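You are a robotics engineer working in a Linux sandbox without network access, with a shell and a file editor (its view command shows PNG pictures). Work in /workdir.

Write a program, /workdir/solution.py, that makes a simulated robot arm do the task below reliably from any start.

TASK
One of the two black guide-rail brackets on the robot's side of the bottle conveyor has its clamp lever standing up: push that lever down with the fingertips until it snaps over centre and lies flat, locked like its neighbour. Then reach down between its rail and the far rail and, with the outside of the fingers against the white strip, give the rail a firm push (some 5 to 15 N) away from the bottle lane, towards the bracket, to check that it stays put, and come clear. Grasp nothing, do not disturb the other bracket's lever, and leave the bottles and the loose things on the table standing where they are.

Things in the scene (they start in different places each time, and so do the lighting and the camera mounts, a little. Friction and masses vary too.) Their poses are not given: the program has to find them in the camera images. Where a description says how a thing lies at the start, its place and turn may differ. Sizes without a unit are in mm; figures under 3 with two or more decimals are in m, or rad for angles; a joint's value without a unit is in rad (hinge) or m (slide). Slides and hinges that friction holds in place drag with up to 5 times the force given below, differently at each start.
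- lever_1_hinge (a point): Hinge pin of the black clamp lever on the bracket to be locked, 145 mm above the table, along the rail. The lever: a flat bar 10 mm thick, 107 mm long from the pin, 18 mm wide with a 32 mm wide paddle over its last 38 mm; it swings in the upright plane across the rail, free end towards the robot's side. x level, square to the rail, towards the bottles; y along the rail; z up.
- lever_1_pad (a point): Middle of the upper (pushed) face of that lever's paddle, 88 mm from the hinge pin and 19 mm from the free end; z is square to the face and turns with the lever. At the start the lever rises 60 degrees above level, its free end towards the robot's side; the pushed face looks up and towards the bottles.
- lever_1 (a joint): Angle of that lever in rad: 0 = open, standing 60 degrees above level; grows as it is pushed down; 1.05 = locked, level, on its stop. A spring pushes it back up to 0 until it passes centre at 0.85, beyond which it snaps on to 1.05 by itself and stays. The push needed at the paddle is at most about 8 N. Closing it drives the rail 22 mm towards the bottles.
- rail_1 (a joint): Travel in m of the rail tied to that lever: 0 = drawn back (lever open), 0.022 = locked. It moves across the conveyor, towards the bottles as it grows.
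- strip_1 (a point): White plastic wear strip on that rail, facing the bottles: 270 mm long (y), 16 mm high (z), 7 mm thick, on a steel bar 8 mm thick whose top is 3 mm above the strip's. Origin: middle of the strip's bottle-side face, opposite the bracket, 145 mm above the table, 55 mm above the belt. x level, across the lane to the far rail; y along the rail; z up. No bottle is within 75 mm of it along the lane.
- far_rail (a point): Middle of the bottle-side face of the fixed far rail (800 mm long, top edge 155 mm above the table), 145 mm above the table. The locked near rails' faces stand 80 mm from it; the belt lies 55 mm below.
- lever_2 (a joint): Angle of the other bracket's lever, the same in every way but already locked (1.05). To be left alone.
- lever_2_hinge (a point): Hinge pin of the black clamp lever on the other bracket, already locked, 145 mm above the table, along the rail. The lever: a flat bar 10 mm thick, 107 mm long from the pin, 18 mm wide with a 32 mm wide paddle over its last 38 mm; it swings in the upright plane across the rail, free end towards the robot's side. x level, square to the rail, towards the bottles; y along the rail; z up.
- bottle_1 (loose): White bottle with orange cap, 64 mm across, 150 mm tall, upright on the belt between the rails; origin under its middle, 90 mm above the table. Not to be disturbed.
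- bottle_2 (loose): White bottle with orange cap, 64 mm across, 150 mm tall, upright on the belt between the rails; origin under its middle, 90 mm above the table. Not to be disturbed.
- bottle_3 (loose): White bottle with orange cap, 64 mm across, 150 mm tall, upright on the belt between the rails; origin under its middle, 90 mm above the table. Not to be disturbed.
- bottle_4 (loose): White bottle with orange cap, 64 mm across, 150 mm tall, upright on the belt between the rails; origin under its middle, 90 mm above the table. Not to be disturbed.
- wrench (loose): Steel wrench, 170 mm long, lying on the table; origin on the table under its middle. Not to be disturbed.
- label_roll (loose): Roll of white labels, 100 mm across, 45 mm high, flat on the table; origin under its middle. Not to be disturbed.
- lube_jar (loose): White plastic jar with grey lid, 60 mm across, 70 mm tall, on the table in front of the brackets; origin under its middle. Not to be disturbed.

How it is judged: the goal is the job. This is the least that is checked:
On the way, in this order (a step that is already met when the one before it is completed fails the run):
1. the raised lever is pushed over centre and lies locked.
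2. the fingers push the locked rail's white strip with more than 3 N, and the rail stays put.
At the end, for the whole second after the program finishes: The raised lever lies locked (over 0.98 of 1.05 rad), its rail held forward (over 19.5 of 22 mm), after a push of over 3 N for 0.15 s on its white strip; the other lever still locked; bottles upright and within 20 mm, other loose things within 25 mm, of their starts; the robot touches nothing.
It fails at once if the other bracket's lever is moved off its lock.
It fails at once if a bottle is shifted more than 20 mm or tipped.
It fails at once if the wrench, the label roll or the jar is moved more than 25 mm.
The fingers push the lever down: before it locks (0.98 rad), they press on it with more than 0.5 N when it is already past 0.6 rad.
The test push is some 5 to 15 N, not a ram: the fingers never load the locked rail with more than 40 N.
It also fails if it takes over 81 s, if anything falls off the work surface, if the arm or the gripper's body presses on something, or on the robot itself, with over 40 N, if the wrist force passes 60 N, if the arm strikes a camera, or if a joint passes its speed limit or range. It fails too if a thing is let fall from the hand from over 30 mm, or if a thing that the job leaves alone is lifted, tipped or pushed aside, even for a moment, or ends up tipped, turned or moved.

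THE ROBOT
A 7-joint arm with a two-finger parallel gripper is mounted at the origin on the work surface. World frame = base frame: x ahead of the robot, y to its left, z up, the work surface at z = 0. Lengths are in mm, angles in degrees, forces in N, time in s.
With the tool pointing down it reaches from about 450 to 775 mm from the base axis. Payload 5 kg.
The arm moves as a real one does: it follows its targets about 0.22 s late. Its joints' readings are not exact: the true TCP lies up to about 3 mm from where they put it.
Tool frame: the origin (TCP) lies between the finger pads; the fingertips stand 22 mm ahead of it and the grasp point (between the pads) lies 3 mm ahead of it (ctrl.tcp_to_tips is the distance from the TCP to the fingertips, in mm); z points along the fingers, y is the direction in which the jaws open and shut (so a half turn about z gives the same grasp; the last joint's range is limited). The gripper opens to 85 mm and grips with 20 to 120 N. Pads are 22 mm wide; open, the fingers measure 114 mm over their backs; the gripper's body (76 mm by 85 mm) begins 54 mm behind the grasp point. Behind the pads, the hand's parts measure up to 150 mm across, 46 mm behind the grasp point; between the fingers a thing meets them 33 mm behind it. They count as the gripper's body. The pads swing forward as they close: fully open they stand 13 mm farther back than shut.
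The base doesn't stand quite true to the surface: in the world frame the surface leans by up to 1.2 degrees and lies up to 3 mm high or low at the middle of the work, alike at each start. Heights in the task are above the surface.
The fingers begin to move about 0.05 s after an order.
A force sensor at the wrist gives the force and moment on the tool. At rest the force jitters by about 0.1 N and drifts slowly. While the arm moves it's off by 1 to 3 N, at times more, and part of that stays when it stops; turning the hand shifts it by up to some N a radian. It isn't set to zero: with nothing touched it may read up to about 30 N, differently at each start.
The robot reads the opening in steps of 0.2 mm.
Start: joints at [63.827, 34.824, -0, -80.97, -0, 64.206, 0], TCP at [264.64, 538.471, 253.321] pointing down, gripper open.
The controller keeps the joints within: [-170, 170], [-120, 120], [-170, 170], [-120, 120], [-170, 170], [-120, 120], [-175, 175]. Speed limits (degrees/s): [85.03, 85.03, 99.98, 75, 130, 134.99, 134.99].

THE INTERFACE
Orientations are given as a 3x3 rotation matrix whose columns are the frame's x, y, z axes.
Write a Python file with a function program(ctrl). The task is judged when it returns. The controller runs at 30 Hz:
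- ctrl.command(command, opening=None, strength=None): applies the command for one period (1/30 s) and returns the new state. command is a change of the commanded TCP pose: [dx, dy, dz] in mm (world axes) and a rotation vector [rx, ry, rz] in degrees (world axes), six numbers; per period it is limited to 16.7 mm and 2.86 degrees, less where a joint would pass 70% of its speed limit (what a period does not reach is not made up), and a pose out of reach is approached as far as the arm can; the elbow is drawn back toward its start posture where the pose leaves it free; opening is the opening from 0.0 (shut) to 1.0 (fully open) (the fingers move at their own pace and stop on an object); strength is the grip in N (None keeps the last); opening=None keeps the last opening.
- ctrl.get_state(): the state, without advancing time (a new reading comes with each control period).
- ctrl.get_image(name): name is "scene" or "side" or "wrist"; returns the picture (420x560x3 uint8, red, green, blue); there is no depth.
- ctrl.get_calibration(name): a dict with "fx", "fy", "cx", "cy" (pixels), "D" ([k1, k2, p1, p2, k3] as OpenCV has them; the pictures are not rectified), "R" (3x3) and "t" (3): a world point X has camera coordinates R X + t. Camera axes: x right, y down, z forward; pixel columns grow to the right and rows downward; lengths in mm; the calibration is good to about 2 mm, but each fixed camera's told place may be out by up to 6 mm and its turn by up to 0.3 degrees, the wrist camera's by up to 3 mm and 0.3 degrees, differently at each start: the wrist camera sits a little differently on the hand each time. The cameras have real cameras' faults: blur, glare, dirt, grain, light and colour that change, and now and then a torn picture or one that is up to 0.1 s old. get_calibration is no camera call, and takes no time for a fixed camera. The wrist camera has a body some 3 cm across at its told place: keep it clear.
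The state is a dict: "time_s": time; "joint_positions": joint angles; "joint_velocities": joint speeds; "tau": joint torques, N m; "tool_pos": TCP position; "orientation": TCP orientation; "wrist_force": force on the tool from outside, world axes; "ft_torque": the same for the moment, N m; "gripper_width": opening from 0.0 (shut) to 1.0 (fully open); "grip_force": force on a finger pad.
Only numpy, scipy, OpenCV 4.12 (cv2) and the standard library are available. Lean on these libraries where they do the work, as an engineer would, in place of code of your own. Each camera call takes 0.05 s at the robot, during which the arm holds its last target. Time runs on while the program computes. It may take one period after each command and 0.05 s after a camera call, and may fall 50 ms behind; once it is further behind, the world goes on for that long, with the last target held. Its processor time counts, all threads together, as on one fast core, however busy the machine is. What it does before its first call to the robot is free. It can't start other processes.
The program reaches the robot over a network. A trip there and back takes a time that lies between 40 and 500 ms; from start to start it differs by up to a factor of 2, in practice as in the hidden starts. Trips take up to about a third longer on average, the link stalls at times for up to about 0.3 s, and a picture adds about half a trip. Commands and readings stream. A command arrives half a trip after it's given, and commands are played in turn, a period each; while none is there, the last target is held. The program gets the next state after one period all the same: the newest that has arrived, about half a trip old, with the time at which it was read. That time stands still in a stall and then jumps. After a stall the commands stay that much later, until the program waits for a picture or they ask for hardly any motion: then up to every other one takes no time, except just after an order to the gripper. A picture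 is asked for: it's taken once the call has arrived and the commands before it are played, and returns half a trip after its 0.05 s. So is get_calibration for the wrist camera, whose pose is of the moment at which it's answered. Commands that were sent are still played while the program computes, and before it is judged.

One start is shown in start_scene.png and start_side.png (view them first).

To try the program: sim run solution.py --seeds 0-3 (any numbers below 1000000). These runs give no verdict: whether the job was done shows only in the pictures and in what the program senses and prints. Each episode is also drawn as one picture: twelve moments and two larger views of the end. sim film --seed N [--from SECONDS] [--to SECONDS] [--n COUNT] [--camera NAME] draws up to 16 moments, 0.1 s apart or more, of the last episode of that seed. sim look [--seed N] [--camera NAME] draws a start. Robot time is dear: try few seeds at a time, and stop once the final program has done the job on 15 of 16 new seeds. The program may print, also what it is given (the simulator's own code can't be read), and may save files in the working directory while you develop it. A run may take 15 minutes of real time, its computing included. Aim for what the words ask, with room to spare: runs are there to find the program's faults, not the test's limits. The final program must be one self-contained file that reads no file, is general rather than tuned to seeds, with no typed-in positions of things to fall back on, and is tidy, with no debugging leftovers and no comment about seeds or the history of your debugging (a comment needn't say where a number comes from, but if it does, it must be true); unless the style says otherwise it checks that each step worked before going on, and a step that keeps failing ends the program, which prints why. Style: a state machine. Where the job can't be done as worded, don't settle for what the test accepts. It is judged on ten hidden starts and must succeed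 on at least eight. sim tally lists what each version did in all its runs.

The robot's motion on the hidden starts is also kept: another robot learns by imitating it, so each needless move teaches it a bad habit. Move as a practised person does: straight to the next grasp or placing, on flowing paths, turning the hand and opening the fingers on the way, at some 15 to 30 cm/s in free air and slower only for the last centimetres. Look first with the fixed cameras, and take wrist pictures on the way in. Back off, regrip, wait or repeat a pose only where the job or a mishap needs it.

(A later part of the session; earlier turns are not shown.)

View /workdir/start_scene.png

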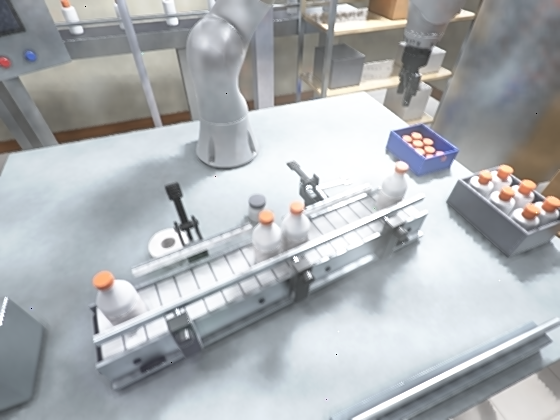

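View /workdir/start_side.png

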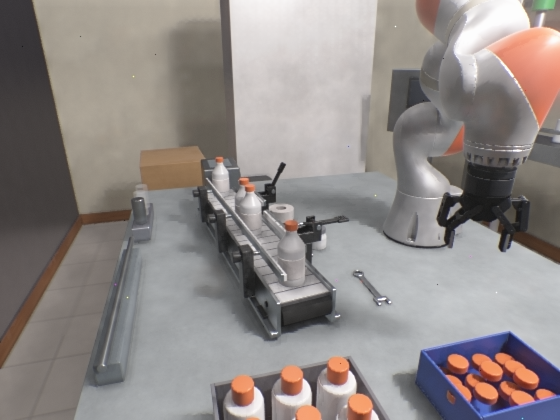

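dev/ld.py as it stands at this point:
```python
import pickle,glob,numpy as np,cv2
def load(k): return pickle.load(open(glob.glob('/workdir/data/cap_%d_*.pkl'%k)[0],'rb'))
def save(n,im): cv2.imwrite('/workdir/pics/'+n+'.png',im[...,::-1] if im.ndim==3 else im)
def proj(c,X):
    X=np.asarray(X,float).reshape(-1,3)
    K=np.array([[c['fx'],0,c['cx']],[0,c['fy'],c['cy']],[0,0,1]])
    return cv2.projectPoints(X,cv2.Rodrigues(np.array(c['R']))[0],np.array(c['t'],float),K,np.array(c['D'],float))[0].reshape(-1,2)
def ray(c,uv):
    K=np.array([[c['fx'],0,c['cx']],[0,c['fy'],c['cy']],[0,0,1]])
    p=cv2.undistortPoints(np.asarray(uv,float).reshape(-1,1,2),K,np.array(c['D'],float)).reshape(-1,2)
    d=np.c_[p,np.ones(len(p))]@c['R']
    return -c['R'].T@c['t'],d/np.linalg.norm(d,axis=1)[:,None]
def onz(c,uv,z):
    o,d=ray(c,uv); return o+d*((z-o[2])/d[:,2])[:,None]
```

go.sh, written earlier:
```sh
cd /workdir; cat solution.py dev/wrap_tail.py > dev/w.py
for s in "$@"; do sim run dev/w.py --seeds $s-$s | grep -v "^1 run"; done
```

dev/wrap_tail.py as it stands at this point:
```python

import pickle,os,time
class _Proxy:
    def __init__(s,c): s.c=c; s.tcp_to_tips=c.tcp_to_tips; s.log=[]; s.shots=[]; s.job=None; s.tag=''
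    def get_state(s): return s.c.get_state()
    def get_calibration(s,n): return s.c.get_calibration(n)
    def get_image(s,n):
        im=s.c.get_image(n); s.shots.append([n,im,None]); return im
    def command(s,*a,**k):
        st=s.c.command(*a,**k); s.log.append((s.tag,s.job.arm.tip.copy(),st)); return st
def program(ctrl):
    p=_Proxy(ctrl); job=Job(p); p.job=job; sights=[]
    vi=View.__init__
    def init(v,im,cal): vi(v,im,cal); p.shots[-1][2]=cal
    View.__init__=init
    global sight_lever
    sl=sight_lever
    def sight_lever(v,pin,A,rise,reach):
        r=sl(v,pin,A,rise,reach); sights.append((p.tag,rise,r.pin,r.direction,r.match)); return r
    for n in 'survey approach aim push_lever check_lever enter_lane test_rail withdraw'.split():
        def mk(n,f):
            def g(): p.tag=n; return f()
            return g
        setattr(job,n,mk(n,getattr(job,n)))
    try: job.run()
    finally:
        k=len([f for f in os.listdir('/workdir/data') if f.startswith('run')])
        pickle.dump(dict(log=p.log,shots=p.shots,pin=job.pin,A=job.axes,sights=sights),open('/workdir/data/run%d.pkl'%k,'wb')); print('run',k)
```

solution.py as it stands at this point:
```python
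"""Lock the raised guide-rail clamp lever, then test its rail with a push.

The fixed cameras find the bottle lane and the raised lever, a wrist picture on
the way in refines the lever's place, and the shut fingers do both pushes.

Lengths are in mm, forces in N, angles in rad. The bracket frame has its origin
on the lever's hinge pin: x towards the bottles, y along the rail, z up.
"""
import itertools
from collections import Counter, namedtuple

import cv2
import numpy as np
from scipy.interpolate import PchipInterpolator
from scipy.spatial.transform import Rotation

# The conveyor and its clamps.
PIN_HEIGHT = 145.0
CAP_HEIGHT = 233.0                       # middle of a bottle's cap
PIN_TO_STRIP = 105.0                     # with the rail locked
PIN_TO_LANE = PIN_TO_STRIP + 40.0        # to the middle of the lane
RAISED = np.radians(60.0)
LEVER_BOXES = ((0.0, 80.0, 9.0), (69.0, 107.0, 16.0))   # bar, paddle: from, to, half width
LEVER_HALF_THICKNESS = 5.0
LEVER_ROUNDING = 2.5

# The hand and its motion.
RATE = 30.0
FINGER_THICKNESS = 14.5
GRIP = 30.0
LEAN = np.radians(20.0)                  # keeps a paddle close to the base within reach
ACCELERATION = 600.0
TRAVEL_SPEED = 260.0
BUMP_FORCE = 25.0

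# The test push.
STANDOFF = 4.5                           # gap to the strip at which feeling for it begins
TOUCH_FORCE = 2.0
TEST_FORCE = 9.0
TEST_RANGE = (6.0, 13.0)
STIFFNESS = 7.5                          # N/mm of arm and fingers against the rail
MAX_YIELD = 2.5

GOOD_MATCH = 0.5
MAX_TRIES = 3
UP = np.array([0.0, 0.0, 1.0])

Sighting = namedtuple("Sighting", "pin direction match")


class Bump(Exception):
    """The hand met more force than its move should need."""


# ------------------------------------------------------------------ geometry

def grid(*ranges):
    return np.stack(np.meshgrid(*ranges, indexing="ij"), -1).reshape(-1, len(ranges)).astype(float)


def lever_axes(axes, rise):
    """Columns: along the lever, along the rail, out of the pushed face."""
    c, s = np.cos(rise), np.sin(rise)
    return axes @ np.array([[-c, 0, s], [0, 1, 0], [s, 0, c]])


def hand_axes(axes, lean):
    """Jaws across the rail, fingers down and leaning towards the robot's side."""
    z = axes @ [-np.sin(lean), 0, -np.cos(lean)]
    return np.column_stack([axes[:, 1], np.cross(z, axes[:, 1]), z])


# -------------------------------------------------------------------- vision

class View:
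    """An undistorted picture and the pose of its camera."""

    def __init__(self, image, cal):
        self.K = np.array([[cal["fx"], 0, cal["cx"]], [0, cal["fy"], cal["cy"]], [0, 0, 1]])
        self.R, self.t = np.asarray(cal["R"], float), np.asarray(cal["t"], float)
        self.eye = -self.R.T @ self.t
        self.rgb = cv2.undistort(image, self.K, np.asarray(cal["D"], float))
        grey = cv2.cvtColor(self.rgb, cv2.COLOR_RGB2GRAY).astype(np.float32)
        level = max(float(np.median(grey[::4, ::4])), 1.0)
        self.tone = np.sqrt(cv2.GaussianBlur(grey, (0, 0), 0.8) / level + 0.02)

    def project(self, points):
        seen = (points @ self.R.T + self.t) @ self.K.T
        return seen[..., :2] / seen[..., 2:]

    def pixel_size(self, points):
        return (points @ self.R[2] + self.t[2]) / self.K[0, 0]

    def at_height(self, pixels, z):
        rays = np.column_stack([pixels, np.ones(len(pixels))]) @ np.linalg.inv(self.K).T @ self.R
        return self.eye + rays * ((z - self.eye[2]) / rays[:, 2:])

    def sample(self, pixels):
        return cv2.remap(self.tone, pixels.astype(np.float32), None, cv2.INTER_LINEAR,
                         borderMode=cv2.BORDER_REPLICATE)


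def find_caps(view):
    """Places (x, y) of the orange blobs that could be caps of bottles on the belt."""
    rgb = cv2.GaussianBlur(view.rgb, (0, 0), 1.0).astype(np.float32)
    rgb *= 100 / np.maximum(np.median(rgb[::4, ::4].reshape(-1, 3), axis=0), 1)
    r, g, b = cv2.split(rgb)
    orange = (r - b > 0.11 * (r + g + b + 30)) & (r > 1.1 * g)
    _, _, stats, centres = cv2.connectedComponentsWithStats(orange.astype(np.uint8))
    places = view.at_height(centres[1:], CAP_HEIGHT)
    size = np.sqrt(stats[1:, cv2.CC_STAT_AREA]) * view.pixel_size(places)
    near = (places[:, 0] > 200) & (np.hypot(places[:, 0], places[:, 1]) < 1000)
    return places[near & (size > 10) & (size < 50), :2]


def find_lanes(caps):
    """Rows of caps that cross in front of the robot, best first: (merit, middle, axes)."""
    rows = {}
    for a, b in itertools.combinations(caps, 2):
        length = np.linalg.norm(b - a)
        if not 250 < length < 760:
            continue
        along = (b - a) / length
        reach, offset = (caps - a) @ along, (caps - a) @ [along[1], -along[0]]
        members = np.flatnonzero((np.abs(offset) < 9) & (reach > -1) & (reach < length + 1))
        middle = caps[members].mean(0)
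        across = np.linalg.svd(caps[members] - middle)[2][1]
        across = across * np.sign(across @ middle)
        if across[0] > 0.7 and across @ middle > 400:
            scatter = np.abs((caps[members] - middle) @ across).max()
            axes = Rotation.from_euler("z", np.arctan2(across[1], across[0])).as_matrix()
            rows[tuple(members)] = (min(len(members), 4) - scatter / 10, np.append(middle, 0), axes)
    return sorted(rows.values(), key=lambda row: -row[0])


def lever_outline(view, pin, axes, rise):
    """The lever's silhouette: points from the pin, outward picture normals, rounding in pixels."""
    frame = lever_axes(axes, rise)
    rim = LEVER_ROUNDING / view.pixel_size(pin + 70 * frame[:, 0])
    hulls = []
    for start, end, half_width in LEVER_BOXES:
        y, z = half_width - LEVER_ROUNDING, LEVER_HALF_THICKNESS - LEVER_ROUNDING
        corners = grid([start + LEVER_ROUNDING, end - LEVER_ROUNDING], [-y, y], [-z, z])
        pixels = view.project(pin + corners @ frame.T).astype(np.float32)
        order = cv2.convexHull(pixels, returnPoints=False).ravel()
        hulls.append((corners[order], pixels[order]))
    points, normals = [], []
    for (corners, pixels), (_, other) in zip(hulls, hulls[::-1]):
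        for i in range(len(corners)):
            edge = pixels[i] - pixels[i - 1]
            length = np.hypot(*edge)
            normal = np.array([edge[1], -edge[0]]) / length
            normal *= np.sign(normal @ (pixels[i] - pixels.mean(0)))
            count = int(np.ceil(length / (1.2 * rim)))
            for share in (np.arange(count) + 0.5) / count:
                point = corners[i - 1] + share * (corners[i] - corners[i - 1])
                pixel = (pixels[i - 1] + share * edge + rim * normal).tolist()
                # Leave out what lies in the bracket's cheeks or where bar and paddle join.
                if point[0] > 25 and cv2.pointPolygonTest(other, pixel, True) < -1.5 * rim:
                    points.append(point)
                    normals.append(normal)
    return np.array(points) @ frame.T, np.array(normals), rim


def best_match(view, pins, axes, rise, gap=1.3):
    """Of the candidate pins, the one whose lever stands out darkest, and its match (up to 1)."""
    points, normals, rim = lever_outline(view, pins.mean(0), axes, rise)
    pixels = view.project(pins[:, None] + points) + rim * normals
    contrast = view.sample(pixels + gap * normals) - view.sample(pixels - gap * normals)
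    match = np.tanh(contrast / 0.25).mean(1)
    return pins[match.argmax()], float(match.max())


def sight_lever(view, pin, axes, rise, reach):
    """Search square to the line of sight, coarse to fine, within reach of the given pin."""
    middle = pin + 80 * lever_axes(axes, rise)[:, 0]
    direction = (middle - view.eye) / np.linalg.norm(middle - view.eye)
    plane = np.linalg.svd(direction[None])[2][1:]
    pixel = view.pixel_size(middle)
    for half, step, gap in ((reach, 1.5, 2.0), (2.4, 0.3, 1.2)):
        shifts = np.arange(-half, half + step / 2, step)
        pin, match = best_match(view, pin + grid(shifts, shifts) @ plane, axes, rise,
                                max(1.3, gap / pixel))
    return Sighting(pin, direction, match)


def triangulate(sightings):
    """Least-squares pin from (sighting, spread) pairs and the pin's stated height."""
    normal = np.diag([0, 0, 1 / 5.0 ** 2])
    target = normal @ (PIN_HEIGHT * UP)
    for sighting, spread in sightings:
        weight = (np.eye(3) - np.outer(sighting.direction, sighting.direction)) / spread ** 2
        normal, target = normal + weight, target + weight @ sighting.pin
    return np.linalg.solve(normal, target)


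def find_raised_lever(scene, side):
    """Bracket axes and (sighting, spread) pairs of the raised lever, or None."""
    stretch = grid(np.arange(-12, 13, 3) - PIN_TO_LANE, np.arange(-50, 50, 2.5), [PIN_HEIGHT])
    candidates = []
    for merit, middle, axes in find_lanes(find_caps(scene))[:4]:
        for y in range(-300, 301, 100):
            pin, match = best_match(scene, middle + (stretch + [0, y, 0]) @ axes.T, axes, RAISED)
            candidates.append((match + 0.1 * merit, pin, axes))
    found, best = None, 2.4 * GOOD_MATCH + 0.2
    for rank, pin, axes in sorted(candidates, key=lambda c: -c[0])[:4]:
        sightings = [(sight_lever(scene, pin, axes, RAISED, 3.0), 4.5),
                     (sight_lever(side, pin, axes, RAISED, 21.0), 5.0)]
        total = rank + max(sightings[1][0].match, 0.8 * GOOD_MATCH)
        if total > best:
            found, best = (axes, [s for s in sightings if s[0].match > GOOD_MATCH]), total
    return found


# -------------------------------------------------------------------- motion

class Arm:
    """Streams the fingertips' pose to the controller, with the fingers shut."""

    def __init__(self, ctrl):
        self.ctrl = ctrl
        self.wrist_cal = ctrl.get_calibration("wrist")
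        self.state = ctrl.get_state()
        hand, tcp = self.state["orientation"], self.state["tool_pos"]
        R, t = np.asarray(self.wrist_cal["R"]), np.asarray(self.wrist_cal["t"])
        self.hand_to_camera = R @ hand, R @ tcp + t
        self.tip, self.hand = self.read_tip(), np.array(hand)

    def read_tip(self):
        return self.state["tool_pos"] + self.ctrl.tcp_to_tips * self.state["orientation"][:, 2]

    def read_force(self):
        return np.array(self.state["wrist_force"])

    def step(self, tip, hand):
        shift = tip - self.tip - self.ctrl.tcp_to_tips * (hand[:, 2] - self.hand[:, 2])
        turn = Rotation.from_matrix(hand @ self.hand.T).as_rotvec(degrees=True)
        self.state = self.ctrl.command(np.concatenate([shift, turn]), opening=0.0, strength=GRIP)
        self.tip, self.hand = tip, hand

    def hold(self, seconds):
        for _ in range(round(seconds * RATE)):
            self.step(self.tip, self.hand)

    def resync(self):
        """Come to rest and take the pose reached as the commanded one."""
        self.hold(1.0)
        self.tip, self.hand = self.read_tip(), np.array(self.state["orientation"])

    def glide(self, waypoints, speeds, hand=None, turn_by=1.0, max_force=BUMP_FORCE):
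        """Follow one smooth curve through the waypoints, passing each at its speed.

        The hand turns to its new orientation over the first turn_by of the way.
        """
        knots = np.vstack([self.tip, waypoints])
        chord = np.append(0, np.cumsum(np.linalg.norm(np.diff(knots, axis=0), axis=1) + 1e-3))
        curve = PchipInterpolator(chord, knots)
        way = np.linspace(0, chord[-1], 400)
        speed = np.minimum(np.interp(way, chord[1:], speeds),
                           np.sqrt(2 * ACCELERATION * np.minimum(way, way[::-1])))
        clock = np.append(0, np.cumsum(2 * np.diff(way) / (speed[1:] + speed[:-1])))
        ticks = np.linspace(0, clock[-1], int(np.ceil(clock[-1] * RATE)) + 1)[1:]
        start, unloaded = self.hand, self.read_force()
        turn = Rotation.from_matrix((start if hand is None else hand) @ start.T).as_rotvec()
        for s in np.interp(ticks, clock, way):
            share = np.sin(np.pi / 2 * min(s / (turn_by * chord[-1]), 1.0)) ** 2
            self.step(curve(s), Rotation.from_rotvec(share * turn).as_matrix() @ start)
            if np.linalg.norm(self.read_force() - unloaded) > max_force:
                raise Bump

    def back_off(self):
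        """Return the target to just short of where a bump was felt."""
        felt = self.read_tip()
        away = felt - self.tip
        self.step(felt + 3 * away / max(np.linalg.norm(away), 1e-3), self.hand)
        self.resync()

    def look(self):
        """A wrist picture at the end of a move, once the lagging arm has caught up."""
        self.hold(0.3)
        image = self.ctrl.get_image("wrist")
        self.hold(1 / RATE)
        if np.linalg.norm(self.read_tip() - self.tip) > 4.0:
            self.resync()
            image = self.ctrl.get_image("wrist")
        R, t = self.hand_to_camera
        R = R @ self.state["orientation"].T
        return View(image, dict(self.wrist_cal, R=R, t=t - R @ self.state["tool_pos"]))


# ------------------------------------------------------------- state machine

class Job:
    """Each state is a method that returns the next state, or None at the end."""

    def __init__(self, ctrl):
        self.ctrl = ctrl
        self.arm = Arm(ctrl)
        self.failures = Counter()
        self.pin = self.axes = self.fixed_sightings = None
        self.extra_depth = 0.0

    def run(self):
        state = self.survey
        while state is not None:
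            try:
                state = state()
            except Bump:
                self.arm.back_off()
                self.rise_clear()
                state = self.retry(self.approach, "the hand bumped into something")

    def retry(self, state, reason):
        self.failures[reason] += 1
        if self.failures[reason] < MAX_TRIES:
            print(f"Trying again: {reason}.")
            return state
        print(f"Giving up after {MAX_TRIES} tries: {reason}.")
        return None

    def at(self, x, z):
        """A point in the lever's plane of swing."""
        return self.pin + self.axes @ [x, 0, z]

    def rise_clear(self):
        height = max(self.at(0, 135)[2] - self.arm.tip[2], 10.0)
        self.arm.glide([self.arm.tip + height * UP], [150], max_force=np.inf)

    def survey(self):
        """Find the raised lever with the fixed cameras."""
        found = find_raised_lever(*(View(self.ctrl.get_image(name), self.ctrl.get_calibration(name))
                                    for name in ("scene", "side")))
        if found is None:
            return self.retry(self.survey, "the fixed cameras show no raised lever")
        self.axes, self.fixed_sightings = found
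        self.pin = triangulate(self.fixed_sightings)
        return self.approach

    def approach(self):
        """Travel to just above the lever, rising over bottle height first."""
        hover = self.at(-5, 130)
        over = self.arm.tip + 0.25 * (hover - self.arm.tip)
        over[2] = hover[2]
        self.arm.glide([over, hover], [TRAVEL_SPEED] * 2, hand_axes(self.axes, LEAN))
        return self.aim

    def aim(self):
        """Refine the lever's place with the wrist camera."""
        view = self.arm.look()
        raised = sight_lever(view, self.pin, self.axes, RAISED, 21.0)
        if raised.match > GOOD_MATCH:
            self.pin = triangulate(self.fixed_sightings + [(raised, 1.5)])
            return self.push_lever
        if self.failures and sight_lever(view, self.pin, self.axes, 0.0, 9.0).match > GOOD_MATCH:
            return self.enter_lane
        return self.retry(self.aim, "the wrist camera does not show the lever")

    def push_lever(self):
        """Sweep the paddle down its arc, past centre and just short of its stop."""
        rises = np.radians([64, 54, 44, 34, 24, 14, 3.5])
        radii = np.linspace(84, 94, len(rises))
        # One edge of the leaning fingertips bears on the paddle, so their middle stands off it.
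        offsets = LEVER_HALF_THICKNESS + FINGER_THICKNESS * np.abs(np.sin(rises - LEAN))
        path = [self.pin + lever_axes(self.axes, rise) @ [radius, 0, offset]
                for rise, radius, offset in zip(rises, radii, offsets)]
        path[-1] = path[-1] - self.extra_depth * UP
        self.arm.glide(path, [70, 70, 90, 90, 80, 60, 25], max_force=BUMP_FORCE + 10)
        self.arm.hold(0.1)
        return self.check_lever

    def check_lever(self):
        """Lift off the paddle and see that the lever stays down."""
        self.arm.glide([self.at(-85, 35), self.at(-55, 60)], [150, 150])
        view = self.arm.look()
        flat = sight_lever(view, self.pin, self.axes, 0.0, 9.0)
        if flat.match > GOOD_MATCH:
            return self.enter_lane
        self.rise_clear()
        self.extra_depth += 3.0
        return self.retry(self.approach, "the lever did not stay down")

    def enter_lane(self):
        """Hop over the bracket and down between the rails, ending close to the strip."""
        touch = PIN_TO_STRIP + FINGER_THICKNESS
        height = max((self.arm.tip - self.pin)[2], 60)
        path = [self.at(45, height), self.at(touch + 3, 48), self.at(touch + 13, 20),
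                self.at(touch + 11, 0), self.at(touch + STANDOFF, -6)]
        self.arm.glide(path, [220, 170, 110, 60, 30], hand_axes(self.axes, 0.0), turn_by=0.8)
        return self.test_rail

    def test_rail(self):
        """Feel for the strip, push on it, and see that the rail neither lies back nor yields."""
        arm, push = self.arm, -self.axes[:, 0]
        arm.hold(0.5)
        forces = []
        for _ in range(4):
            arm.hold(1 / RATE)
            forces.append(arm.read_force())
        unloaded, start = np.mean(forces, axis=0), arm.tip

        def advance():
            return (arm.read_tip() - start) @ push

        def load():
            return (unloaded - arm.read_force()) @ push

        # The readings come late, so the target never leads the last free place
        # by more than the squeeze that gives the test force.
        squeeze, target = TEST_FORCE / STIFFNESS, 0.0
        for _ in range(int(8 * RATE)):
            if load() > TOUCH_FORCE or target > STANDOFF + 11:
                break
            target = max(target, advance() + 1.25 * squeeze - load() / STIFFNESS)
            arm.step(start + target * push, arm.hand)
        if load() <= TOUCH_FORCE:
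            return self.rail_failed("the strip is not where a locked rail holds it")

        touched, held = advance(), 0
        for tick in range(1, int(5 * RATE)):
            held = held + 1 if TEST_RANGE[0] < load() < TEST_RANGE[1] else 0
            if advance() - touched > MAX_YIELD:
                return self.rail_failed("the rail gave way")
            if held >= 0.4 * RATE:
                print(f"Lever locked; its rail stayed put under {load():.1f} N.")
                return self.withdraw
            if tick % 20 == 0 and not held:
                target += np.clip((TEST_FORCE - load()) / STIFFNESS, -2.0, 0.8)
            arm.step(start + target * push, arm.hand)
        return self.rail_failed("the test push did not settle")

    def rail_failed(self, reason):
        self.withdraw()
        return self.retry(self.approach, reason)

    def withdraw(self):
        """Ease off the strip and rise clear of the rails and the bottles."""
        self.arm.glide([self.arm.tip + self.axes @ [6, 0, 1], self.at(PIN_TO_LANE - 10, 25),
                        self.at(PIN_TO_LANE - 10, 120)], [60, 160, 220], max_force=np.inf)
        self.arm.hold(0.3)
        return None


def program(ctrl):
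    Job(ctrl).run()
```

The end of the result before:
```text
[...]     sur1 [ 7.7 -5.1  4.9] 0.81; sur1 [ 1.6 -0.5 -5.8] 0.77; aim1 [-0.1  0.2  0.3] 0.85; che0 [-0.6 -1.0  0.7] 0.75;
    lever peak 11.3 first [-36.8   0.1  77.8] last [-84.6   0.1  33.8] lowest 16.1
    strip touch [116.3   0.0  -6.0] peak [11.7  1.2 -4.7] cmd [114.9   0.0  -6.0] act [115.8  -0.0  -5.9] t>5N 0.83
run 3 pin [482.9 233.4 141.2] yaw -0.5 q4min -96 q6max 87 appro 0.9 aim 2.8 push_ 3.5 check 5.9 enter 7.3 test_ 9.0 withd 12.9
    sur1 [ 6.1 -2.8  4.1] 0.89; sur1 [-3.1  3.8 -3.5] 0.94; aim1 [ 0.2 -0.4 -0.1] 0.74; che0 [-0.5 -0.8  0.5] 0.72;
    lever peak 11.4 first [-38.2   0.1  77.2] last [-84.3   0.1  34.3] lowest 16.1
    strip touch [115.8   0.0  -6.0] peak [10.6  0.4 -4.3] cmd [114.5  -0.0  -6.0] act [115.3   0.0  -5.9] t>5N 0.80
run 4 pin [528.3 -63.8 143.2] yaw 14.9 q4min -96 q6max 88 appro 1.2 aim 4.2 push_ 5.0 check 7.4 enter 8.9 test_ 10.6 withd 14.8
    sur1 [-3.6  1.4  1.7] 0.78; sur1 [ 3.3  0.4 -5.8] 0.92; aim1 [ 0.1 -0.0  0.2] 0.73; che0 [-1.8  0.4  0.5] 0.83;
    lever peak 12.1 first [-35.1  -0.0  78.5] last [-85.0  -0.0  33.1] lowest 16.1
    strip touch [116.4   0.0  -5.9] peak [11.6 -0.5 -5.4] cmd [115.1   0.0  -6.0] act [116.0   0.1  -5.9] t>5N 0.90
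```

```bash
cd /workdir/dev; cat > t5.py <<'E'
import sys; sys.path.insert(0,'..')
from ld import *; import solution as S
o=[]
for k in range(int(sys.argv[1]),int(sys.argv[2])):
    d=pickle.load(open('../data/run%s.pkl'%k,'rb')); A=d['A'];pin=d['pin']; row=[]
    for n,im,cal in d['shots']:
        if n!='wrist' or cal is None: continue
        v=S.View(im,cal); g=v.tone[295:345]
        gx=cv2.Sobel(g,cv2.CV_32F,1,0); gx=np.tanh(gx)
        us=np.arange(255,290,.5); sc=[]
        for u in us:
            a=gx[:,int(np.ceil(u)):int(np.ceil(u))+60]; b=gx[:,int(np.floor(u))-59:int(np.floor(u))+1][:,::-1]; sc.append(-(a*b).sum()/np.sqrt((a*a).sum()*(b*b).sum()))
        print(k,us[np.argmax(sc)],round(max(sc),2),end='   '); row.append(im[130:370,100:480])
    print(); o.append(np.hstack(row[:2]))
if len(o)%2:o.append(o[0]*0)
save('z',np.vstack([np.hstack(o[i:i+2]) for i in range(0,len(o),2)]))
E
python3 t5.py 0 5
```

View /workdir/pics/z.png

```text
0 263.0 0.5   0 263.0 0.42   
1 263.5 0.64   1 263.5 0.58   
2 271.0 0.49   2 270.5 0.46   
3 271.5 0.74   3 271.5 0.79   
4 269.0 0.68   4 269.0 0.62
```

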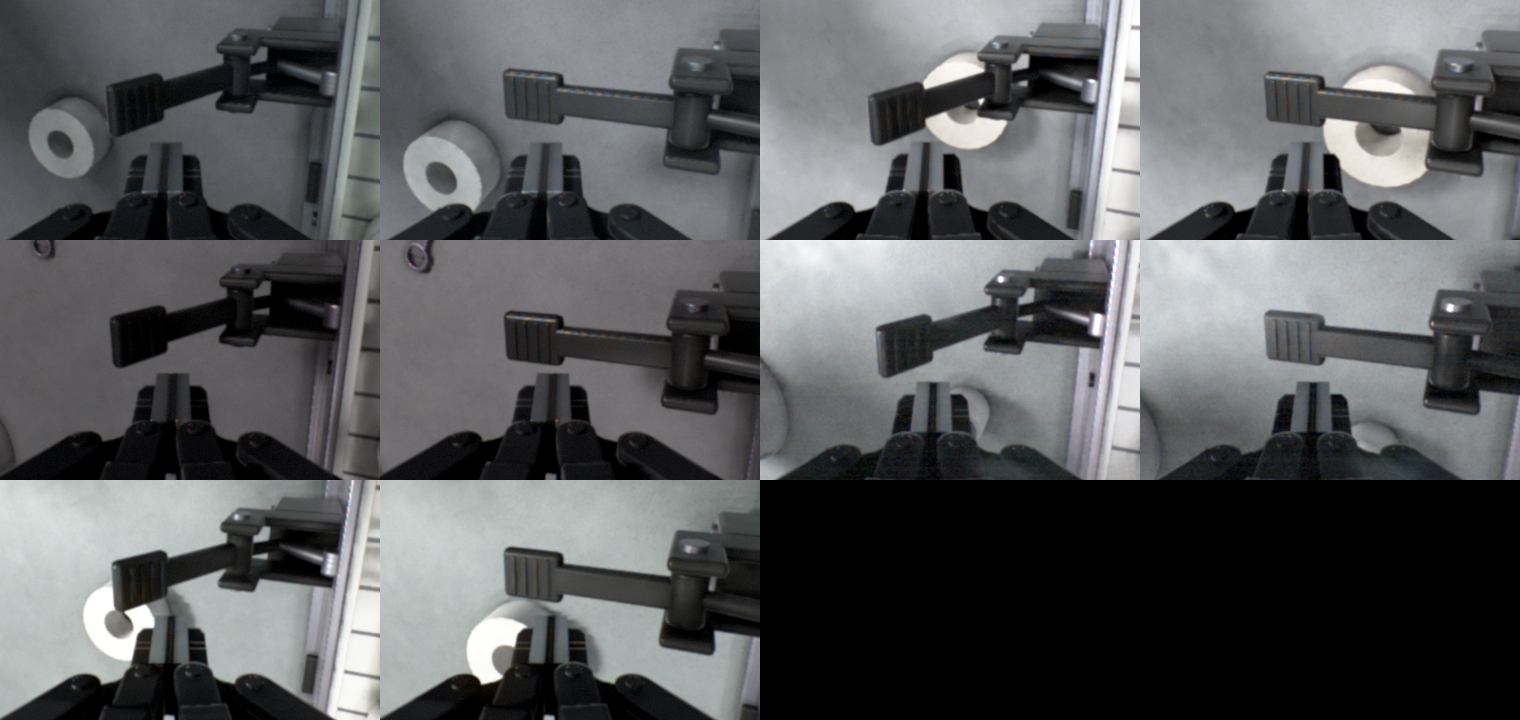

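```bash
cd /workdir/dev; cat > t6.py <<'E'
from ld import *
np.set_printoptions(precision=1,suppress=True,floatmode='fixed',linewidth=200)
n=np.array([.866,0,.5])
for f,tg,u,st in (('ex2','arc',273,119.1),('run0','push_lever',263,119.1),('run1','push_lever',263.5,121),('run2','push_lever',271,116.3),('run3','push_lever',271.5,115.8),('run4','push_lever',269,116.4)):
    d=pickle.load(open('../data/%s.pkl'%f,'rb')); A=d['A'];pin=d['pin']; L=[l for l in d['log'] if l[0]==tg]
    X=np.array([A.T@(l[2]['tool_pos']+22*l[2]['orientation'][:,2]-pin) for l in L]); F=np.array([A.T@l[2]['wrist_force'] for l in L]); F-=F[:3].mean(0)
    i=np.argmax(F[:,0]>4); N=X@n; on=np.interp(4,F[i-1:i+1,0],N[i-1:i+1]); l=(271-u)*.4
    e=(on-.64*l-12)/.77
    print(f,'on %.1f e %.1f strip corrected %.1f'%(on,e,st-.94*l-.34*e)); print('   ',N[i-4:i+5],F[i-4:i+5,0],(F@n)[i-4:i+5],'noise',np.abs(F[:i-3]).max(0))
E
python3 t6.py
```

```text
ex2 on 10.3 e -1.6 strip corrected 120.4
    [14.4 13.3 12.1 10.9 10.0  8.9  7.8  6.7  5.6] [-0.2 -0.1  0.3  1.7  5.0  5.8  5.8  5.7  6.0] [0.1 0.1 0.1 1.9 6.0 6.7 6.6 6.4 6.4] noise [0.4 0.3 1.0]
run0 on 10.8 e -4.3 strip corrected 117.5
    [18.1 15.9 13.7 11.5  9.4  7.3  5.0  2.6  0.1] [ 0.1 -0.7 -0.8  2.6  6.7  7.9  9.3 10.0  9.7] [-0.1 -0.7 -0.6  2.9  6.1  5.7  6.5  7.3  7.2] noise [1.1 0.8 0.8]
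run1 on 14.8 e 1.1 strip corrected 117.8
    [22.8 20.8 18.7 16.0 13.8 12.3  9.7  7.4  5.1] [0.2 0.5 0.4 0.4 6.8 7.4 7.9 8.8 9.0] [0.2 0.5 0.2 0.2 6.8 6.2 6.0 6.8 6.8] noise [1.0 0.9 0.9]
run2 on 7.2 e -6.2 strip corrected 118.4
    [15.9 13.7 11.5  9.2  7.0  4.9  2.5  0.1 -2.4] [0.1 0.2 0.7 0.0 4.3 7.4 8.0 9.4 9.5] [ 0.1  0.0  0.4 -0.4  4.2  6.4  6.0  6.8  7.4] noise [0.9 1.1 1.4]
run3 on 6.4 e -7.2 strip corrected 118.4
    [14.4 12.2  9.9  7.7  5.5  3.2  0.8 -1.7 -4.2] [0.6 0.3 0.2 0.5 6.4 6.5 7.8 8.8 9.5] [0.7 0.4 0.3 0.6 6.4 5.9 6.4 7.1 7.7] noise [0.7 0.8 0.8]
run4 on 9.1 e -4.4 strip corrected 117.2
    [17.8 15.6 13.4 11.2  8.9  6.8  4.5  2.2 -0.3] [-0.4 -0.2  0.4 -0.5  4.5  6.5  7.9  9.4 10.1] [-0.4 -0.1  0.5 -0.7  4.7  6.3  6.7  7.4  7.8] noise [0.6 0.7 0.9]
```

```bash
cd /workdir; python3 - <<'E'
s=open('solution.py').read()
def rep(a,b):
    global s
    assert s.count(a)==1,a
    s=s.replace(a,b)
rep('''the way in refines the lever's place, and the shut fingers do both pushes.
''','''the way in refines the lever's place, the first touch on the paddle settles its
height, and the shut fingers do both pushes.
''')
rep('''# The test push.
STANDOFF = 4.5 ''','''# The push on the lever.
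PADDLE_FORCE = 3.0                       # tells that the paddle bears on the fingers
PADDLE_TOUCH = 11.0                      # fingertips' middle to the raised lever's, at first touch
STEER_SPEED = 20.0

# The test push.
STANDOFF = 3.0 ''')
rep('''TEST_FORCE = 9.0
TEST_RANGE = (6.0, 13.0)
''','''TEST_FORCE = 10.0
TEST_RANGE = (6.0, 13.0)
MAX_LEAD = 1.5                           # of the target over the last place known to be free
''')
rep('''def find_caps(view):''','''def align_to_fingers(view, tcp):
    """Take out the wrist camera's sideways mounting error: the shut fingers centre on the TCP."""
    column, row = view.project(tcp)
    edges = np.tanh(cv2.Sobel(view.tone[int(row):int(row) + 50], cv2.CV_32F, 1, 0))
    best, middle = 0.25, column
    for twice in range(int(2 * column) - 30, int(2 * column) + 31):
        left = edges[:, twice // 2 - 59:twice // 2 + 1][:, ::-1]
        right = edges[:, (twice + 1) // 2:(twice + 1) // 2 + 60]
        symmetry = -np.sum(left * right) / (np.linalg.norm(left) * np.linalg.norm(right) + 1e-6)
        if symmetry > best:
            best, middle = symmetry, twice / 2
    view.t = view.t + [(middle - column) * view.pixel_size(tcp), 0, 0]


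def find_caps(view):''')
rep('''        self.eye = -self.R.T @ self.t
''','')
rep('''    def project(self, points):''','''    @property
    def eye(self):
        return -self.R.T @ self.t

    def project(self, points):''')
rep('''turn_by=1.0, max_force=BUMP_FORCE):''','''turn_by=1.0, max_force=BUMP_FORCE, steer=None):''')
rep('''first turn_by of the way.
''','''first turn_by of the way.
        steer, if given, is asked each period for a shift, which is eased into the curve.
''')
rep('''        for s in np.interp(ticks, clock, way):
''','''        shift = np.zeros(3)
        for s in np.interp(ticks, clock, way):
            if steer is not None:
                due = steer() - shift
                shift += due * min(1.0, STEER_SPEED / RATE / max(np.linalg.norm(due), 1e-6))
''')
rep('self.step(curve(s), ','self.step(curve(s) + shift, ')
rep('''        return View(image, dict(self.wrist_cal, R=R, t=t - R @ self.state["tool_pos"]))
''','''        view = View(image, dict(self.wrist_cal, R=R, t=t - R @ self.state["tool_pos"]))
        align_to_fingers(view, self.state["tool_pos"])
        return view


class PaddleFeeler:
    """Tells from the first touch how far the lever lies along the wrist camera's line of sight."""

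    def __init__(self, arm, pin, axes, line_of_sight):
        self.arm, self.pin, self.across = arm, pin, axes[:, 0]
        self.face = lever_axes(axes, RAISED)[:, 2]
        self.slide = line_of_sight / (line_of_sight @ self.face)
        self.unloaded, self.free_gap = arm.read_force(), self.gap()
        self.felt, self.shift = False, np.zeros(3)

    def gap(self):
        return (self.arm.read_tip() - self.pin) @ self.face - PADDLE_TOUCH

    def __call__(self):
        if not self.felt:
            gap, force = self.gap(), self.arm.read_force()
            if gap > 10:
                self.unloaded += 0.3 * (force - self.unloaded)
            elif (force - self.unloaded) @ self.across > PADDLE_FORCE:
                # A stalled link leaves the two readings far apart; then the pictures count more.
                middle, doubt = (gap + self.free_gap) / 2, max((self.free_gap - gap) / 2 - 1.2, 0)
                error = np.clip(0.0, middle - doubt, middle + doubt)
                self.felt, self.shift = True, np.clip(error, -7, 7) * self.slide
            self.free_gap = gap
        return self.shift
''')
rep('''        self.extra_depth = 0.0
''','''        self.line_of_sight = self.free_force = None
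        self.paddle_felt, self.extra_depth = False, 0.0
''')
rep('''        hover = self.at(-5, 130)
''','''        hover = self.at(*HOVER)
''')
rep('''BUMP_FORCE = 25.0
''','''BUMP_FORCE = 25.0
HOVER = (-5.0, 130.0)                    # x, z of the fingertips above the raised lever and bottles
''')
rep('self.at(0, 135)[2]','self.at(*HOVER)[2]')
a=s.index("        view = self.arm.look()\n        raised"); b=s.index("    def push_lever")
s=s[:a]+'''        view = self.arm.look()
        self.free_force = self.arm.read_force()
        raised = sight_lever(view, self.pin, self.axes, RAISED, 21.0)
        if self.paddle_felt:
            flat = sight_lever(view, self.pin, self.axes, 0.0, 9.0)
            if flat.match > max(raised.match, GOOD_MATCH):
                self.pin = flat.pin
                return self.enter_lane
        if raised.match < GOOD_MATCH:
            return self.retry(self.aim, "the wrist camera does not show the lever")
        self.pin = triangulate(self.fixed_sightings + [(raised, 1.0)])
        self.line_of_sight = raised.direction
        return self.push_lever

'''+s[b:]
a=s.index("        self.arm.glide(path, [70, 70"); b=s.index("    def enter_lane")
s=s[:a]+'''        feeler = PaddleFeeler(self.arm, self.pin, self.axes, self.line_of_sight)
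        try:
            self.arm.glide([self.at(-11, 105)] + path, [120, 55, 60, 85, 90, 80, 60, 25],
                           max_force=BUMP_FORCE + 10, steer=feeler)
        finally:
            self.pin, self.paddle_felt = self.pin + feeler.shift, feeler.felt
        self.arm.hold(0.1)
        return self.check_lever

    def check_lever(self):
        """Lift off the paddle: a locked lever stays flat, any other follows the fingers up."""
        self.arm.glide([self.at(-85, 35), self.at(-55, 60)], [150, 150])
        seen_flat = sight_lever(self.arm.look(), self.pin, self.axes, 0.0, 9.0).match > GOOD_MATCH
        let_go = np.linalg.norm(self.arm.read_force() - self.free_force) < PADDLE_FORCE
        if seen_flat or (self.paddle_felt and let_go):
            self.free_force = self.arm.read_force()
            return self.enter_lane
        self.arm.glide([self.at(-20, 88), self.at(*HOVER)], [80, 150])
        self.extra_depth += 3.0
        return self.retry(self.aim, "the lever did not stay down")

'''+s[b:]
rep('''        unloaded, start = np.mean(forces, axis=0), arm.tip
''','''        unloaded, start = np.mean(forces, axis=0), arm.tip
        if (self.free_force - unloaded) @ push > 2 * TOUCH_FORCE:
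            unloaded = self.free_force   # the fingers are on the strip already
''')
a=s.index("        # The readings come late"); b=s.index("        for tick in")
s=s[:a]+'''        # The readings come late and the rail is stiff, so the lead bounds the force of the touch.
        target = 0.0
        for _ in range(int(8 * RATE)):
            if load() > TOUCH_FORCE or target > STANDOFF + 11:
                break
            target = max(target, advance() + MAX_LEAD - load() / STIFFNESS)
            arm.step(start + target * push, arm.hand)
        if load() <= TOUCH_FORCE:
            return self.rail_failed("the strip is not where a locked rail holds it")

        touched, held = advance(), 0
        target = min(target, touched + (TEST_FORCE - load() / 2) / STIFFNESS)
'''+s[b:]
open('solution.py','w').write(s)
t=open('dev/wrap_tail.py').read()
t=t.replace("    try: job.run()","""    if MODE=='stop':
        cl=job.check_lever
        def probe():
            p.tag='probe'; a=job.arm; a.hold(.8); f0=a.read_force(); z0=a.tip.copy()
            while (a.read_force()-f0)[2]<1.5 and z0[2]-a.read_tip()[2]<18:
                a.step(np.r_[z0[:2],a.read_tip()[2]-1.0],a.hand)
            print('stop at',round((a.read_tip()-job.pin)[2],1),'push ended',round((z0-job.pin)[2],1)); return cl()
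        job.check_lever=probe
    if MODE=='short': job.extra_depth=-17.; job._r=job.retry; job.retry=lambda *a:(setattr(job,'extra_depth',0.),job._r(*a))[1]
    try: job.run()""")
open('dev/wrap_tail.py','w').write(t)
E
cd dev; sed -i 's#> dev/w.py#> dev/w.py; echo "MODE=\\"$MODE\\"" >> dev/w.py#' go.sh; MODE=stop bash go.sh 0 6 10 9; python3 an.py 5 6 7 8
```

```text
seed 0: ran (18.75 s, 0.1 s of it while the program computed)
  peaks (forces smoothed over 0.04 s; joint_speed as a share of its limit): {'wrist_N': 11.24, 'joint_speed': 0.35}
  printed:
    stop at 10.4 push ended 14.8
    Lever locked; its rail stayed put under 9.4 N.
    run 5
seed 0 drawn, picture: /workdir/pics/film_21_0.png
seed 6: ran (17.89 s, 0.09 s of it while the program computed)
  peaks (forces smoothed over 0.04 s; joint_speed as a share of its limit): {'wrist_N': 12.24, 'joint_speed': 0.44}
  printed:
    stop at 10.2 push ended 14.8
    Lever locked; its rail stayed put under 10.7 N.
    run 6
seed 6 drawn, picture: /workdir/pics/film_22_6.png
seed 10: ran (20.9 s, 0.08 s of it while the program computed)
  peaks (forces smoothed over 0.04 s; joint_speed as a share of its limit): {'wrist_N': 12.4, 'joint_speed': 0.37}
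  printed:
    stop at 10.8 push ended 14.8
    Lever locked; its rail stayed put under 11.0 N.
    run 7
seed 10 drawn, picture: /workdir/pics/film_23_10.png
seed 9: ran (19.88 s, 0.1 s of it while the program computed)
  peaks (forces smoothed over 0.04 s; joint_speed as a share of its limit): {'wrist_N': 11.94, 'joint_speed': 0.38}
  printed:
    stop at 11.3 push ended 14.8
    Lever locked; its rail stayed put under 10.7 N.
    run 8
seed 9 drawn, picture: /workdir/pics/film_24_9.png
run 5 pin [ 454.1 -147.7  143.8] yaw -12.0 q4min -106 q6max 85 appro 0.9 aim 4.1 push_ 4.8 probe 7.2 check 10.2 enter 11.6 test_ 13.3 withd 15.8
    sur1 [-9.3  2.2  1.5] 0.85; sur1 [ 2.2  2.9 -5.8] 0.90; aim1 [0.6 0.2 0.9] 0.73; che0 [-0.3 -1.1  0.6] 0.48;
    lever peak 11.5 first [-34.2   0.3  79.5] last [-84.3  -0.1  34.3] lowest 14.8
    strip touch [119.2  -0.0  -5.9] peak [ 9.5 -1.0 -4.3] cmd [118.0  -0.0  -6.0] act [118.7  -0.1  -5.9] t>5N 0.77
run 6 pin [481.3 231.8 138.0] yaw -0.5 q4min -96 q6max 87 appro 0.9 aim 2.8 push_ 3.5 probe 5.9 check 8.9 enter 10.3 test_ 12.1 withd 14.9
    sur1 [ 7.7 -1.2  7.2] 0.89; sur1 [-1.5  5.4 -0.4] 0.94; aim1 [1.5 1.2 3.2] 0.74; che0 [-0.9 -0.6  0.6] 0.77;
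    lever peak 12.5 first [-35.3   1.4  81.1] last [-84.4   0.2  34.3] lowest 14.8
    strip touch [117.5  -0.0  -6.0] peak [10.9  0.7 -5.3] cmd [116.3  -0.0  -6.0] act [117.1  -0.0  -5.9] t>5N 0.80
run 7 pin [ 444.9 -255.9  145.3] yaw -7.0 q4min -109 q6max 86 appro 1.3 aim 4.8 push_ 5.7 probe 8.0 check 11.2 enter 12.7 test_ 14.5 withd 17.9
    sur1 [-3.8  7.4 -1.3] 0.83; sur1 [ 0.3  7.4 -4.5] 0.90; aim1 [0.8 0.1 1.4] 0.68; che0 [-0.1 -1.0  0.5] 0.61;
    lever peak 11.0 first [-33.5  -0.7  78.1] last [-83.7  -0.2  35.4] lowest 14.9
    strip touch [117.1  -0.0  -6.0] peak [11.1 -0.8 -5.4] cmd [115.9  -0.0  -6.0] act [116.7   0.0  -5.9] t>5N 0.87
run 8 pin [516.9  74.6 138.9] yaw -5.0 q4min -98 q6max 88 appro 1.4 aim 3.8 push_ 4.7 probe 7.0 check 10.1 enter 11.7 test_ 13.5 withd 16.8
    sur1 [-0.1  2.8  5.7] 0.89; sur1 [ 6.6  5.6 -9.0] 0.78; aim1 [1.2 1.1 3.1] 0.69; che0 [-1.3 -1.0  1.0] 0.57;
    lever peak 12.2 first [-34.7   0.8  80.2] last [-83.7   0.1  35.3] lowest 14.9
    strip touch [117.7   0.0  -6.0] peak [10.9 -0.3 -5.0] cmd [116.5   0.0  -6.0] act [117.2   0.1  -5.8] t>5N 0.93
```

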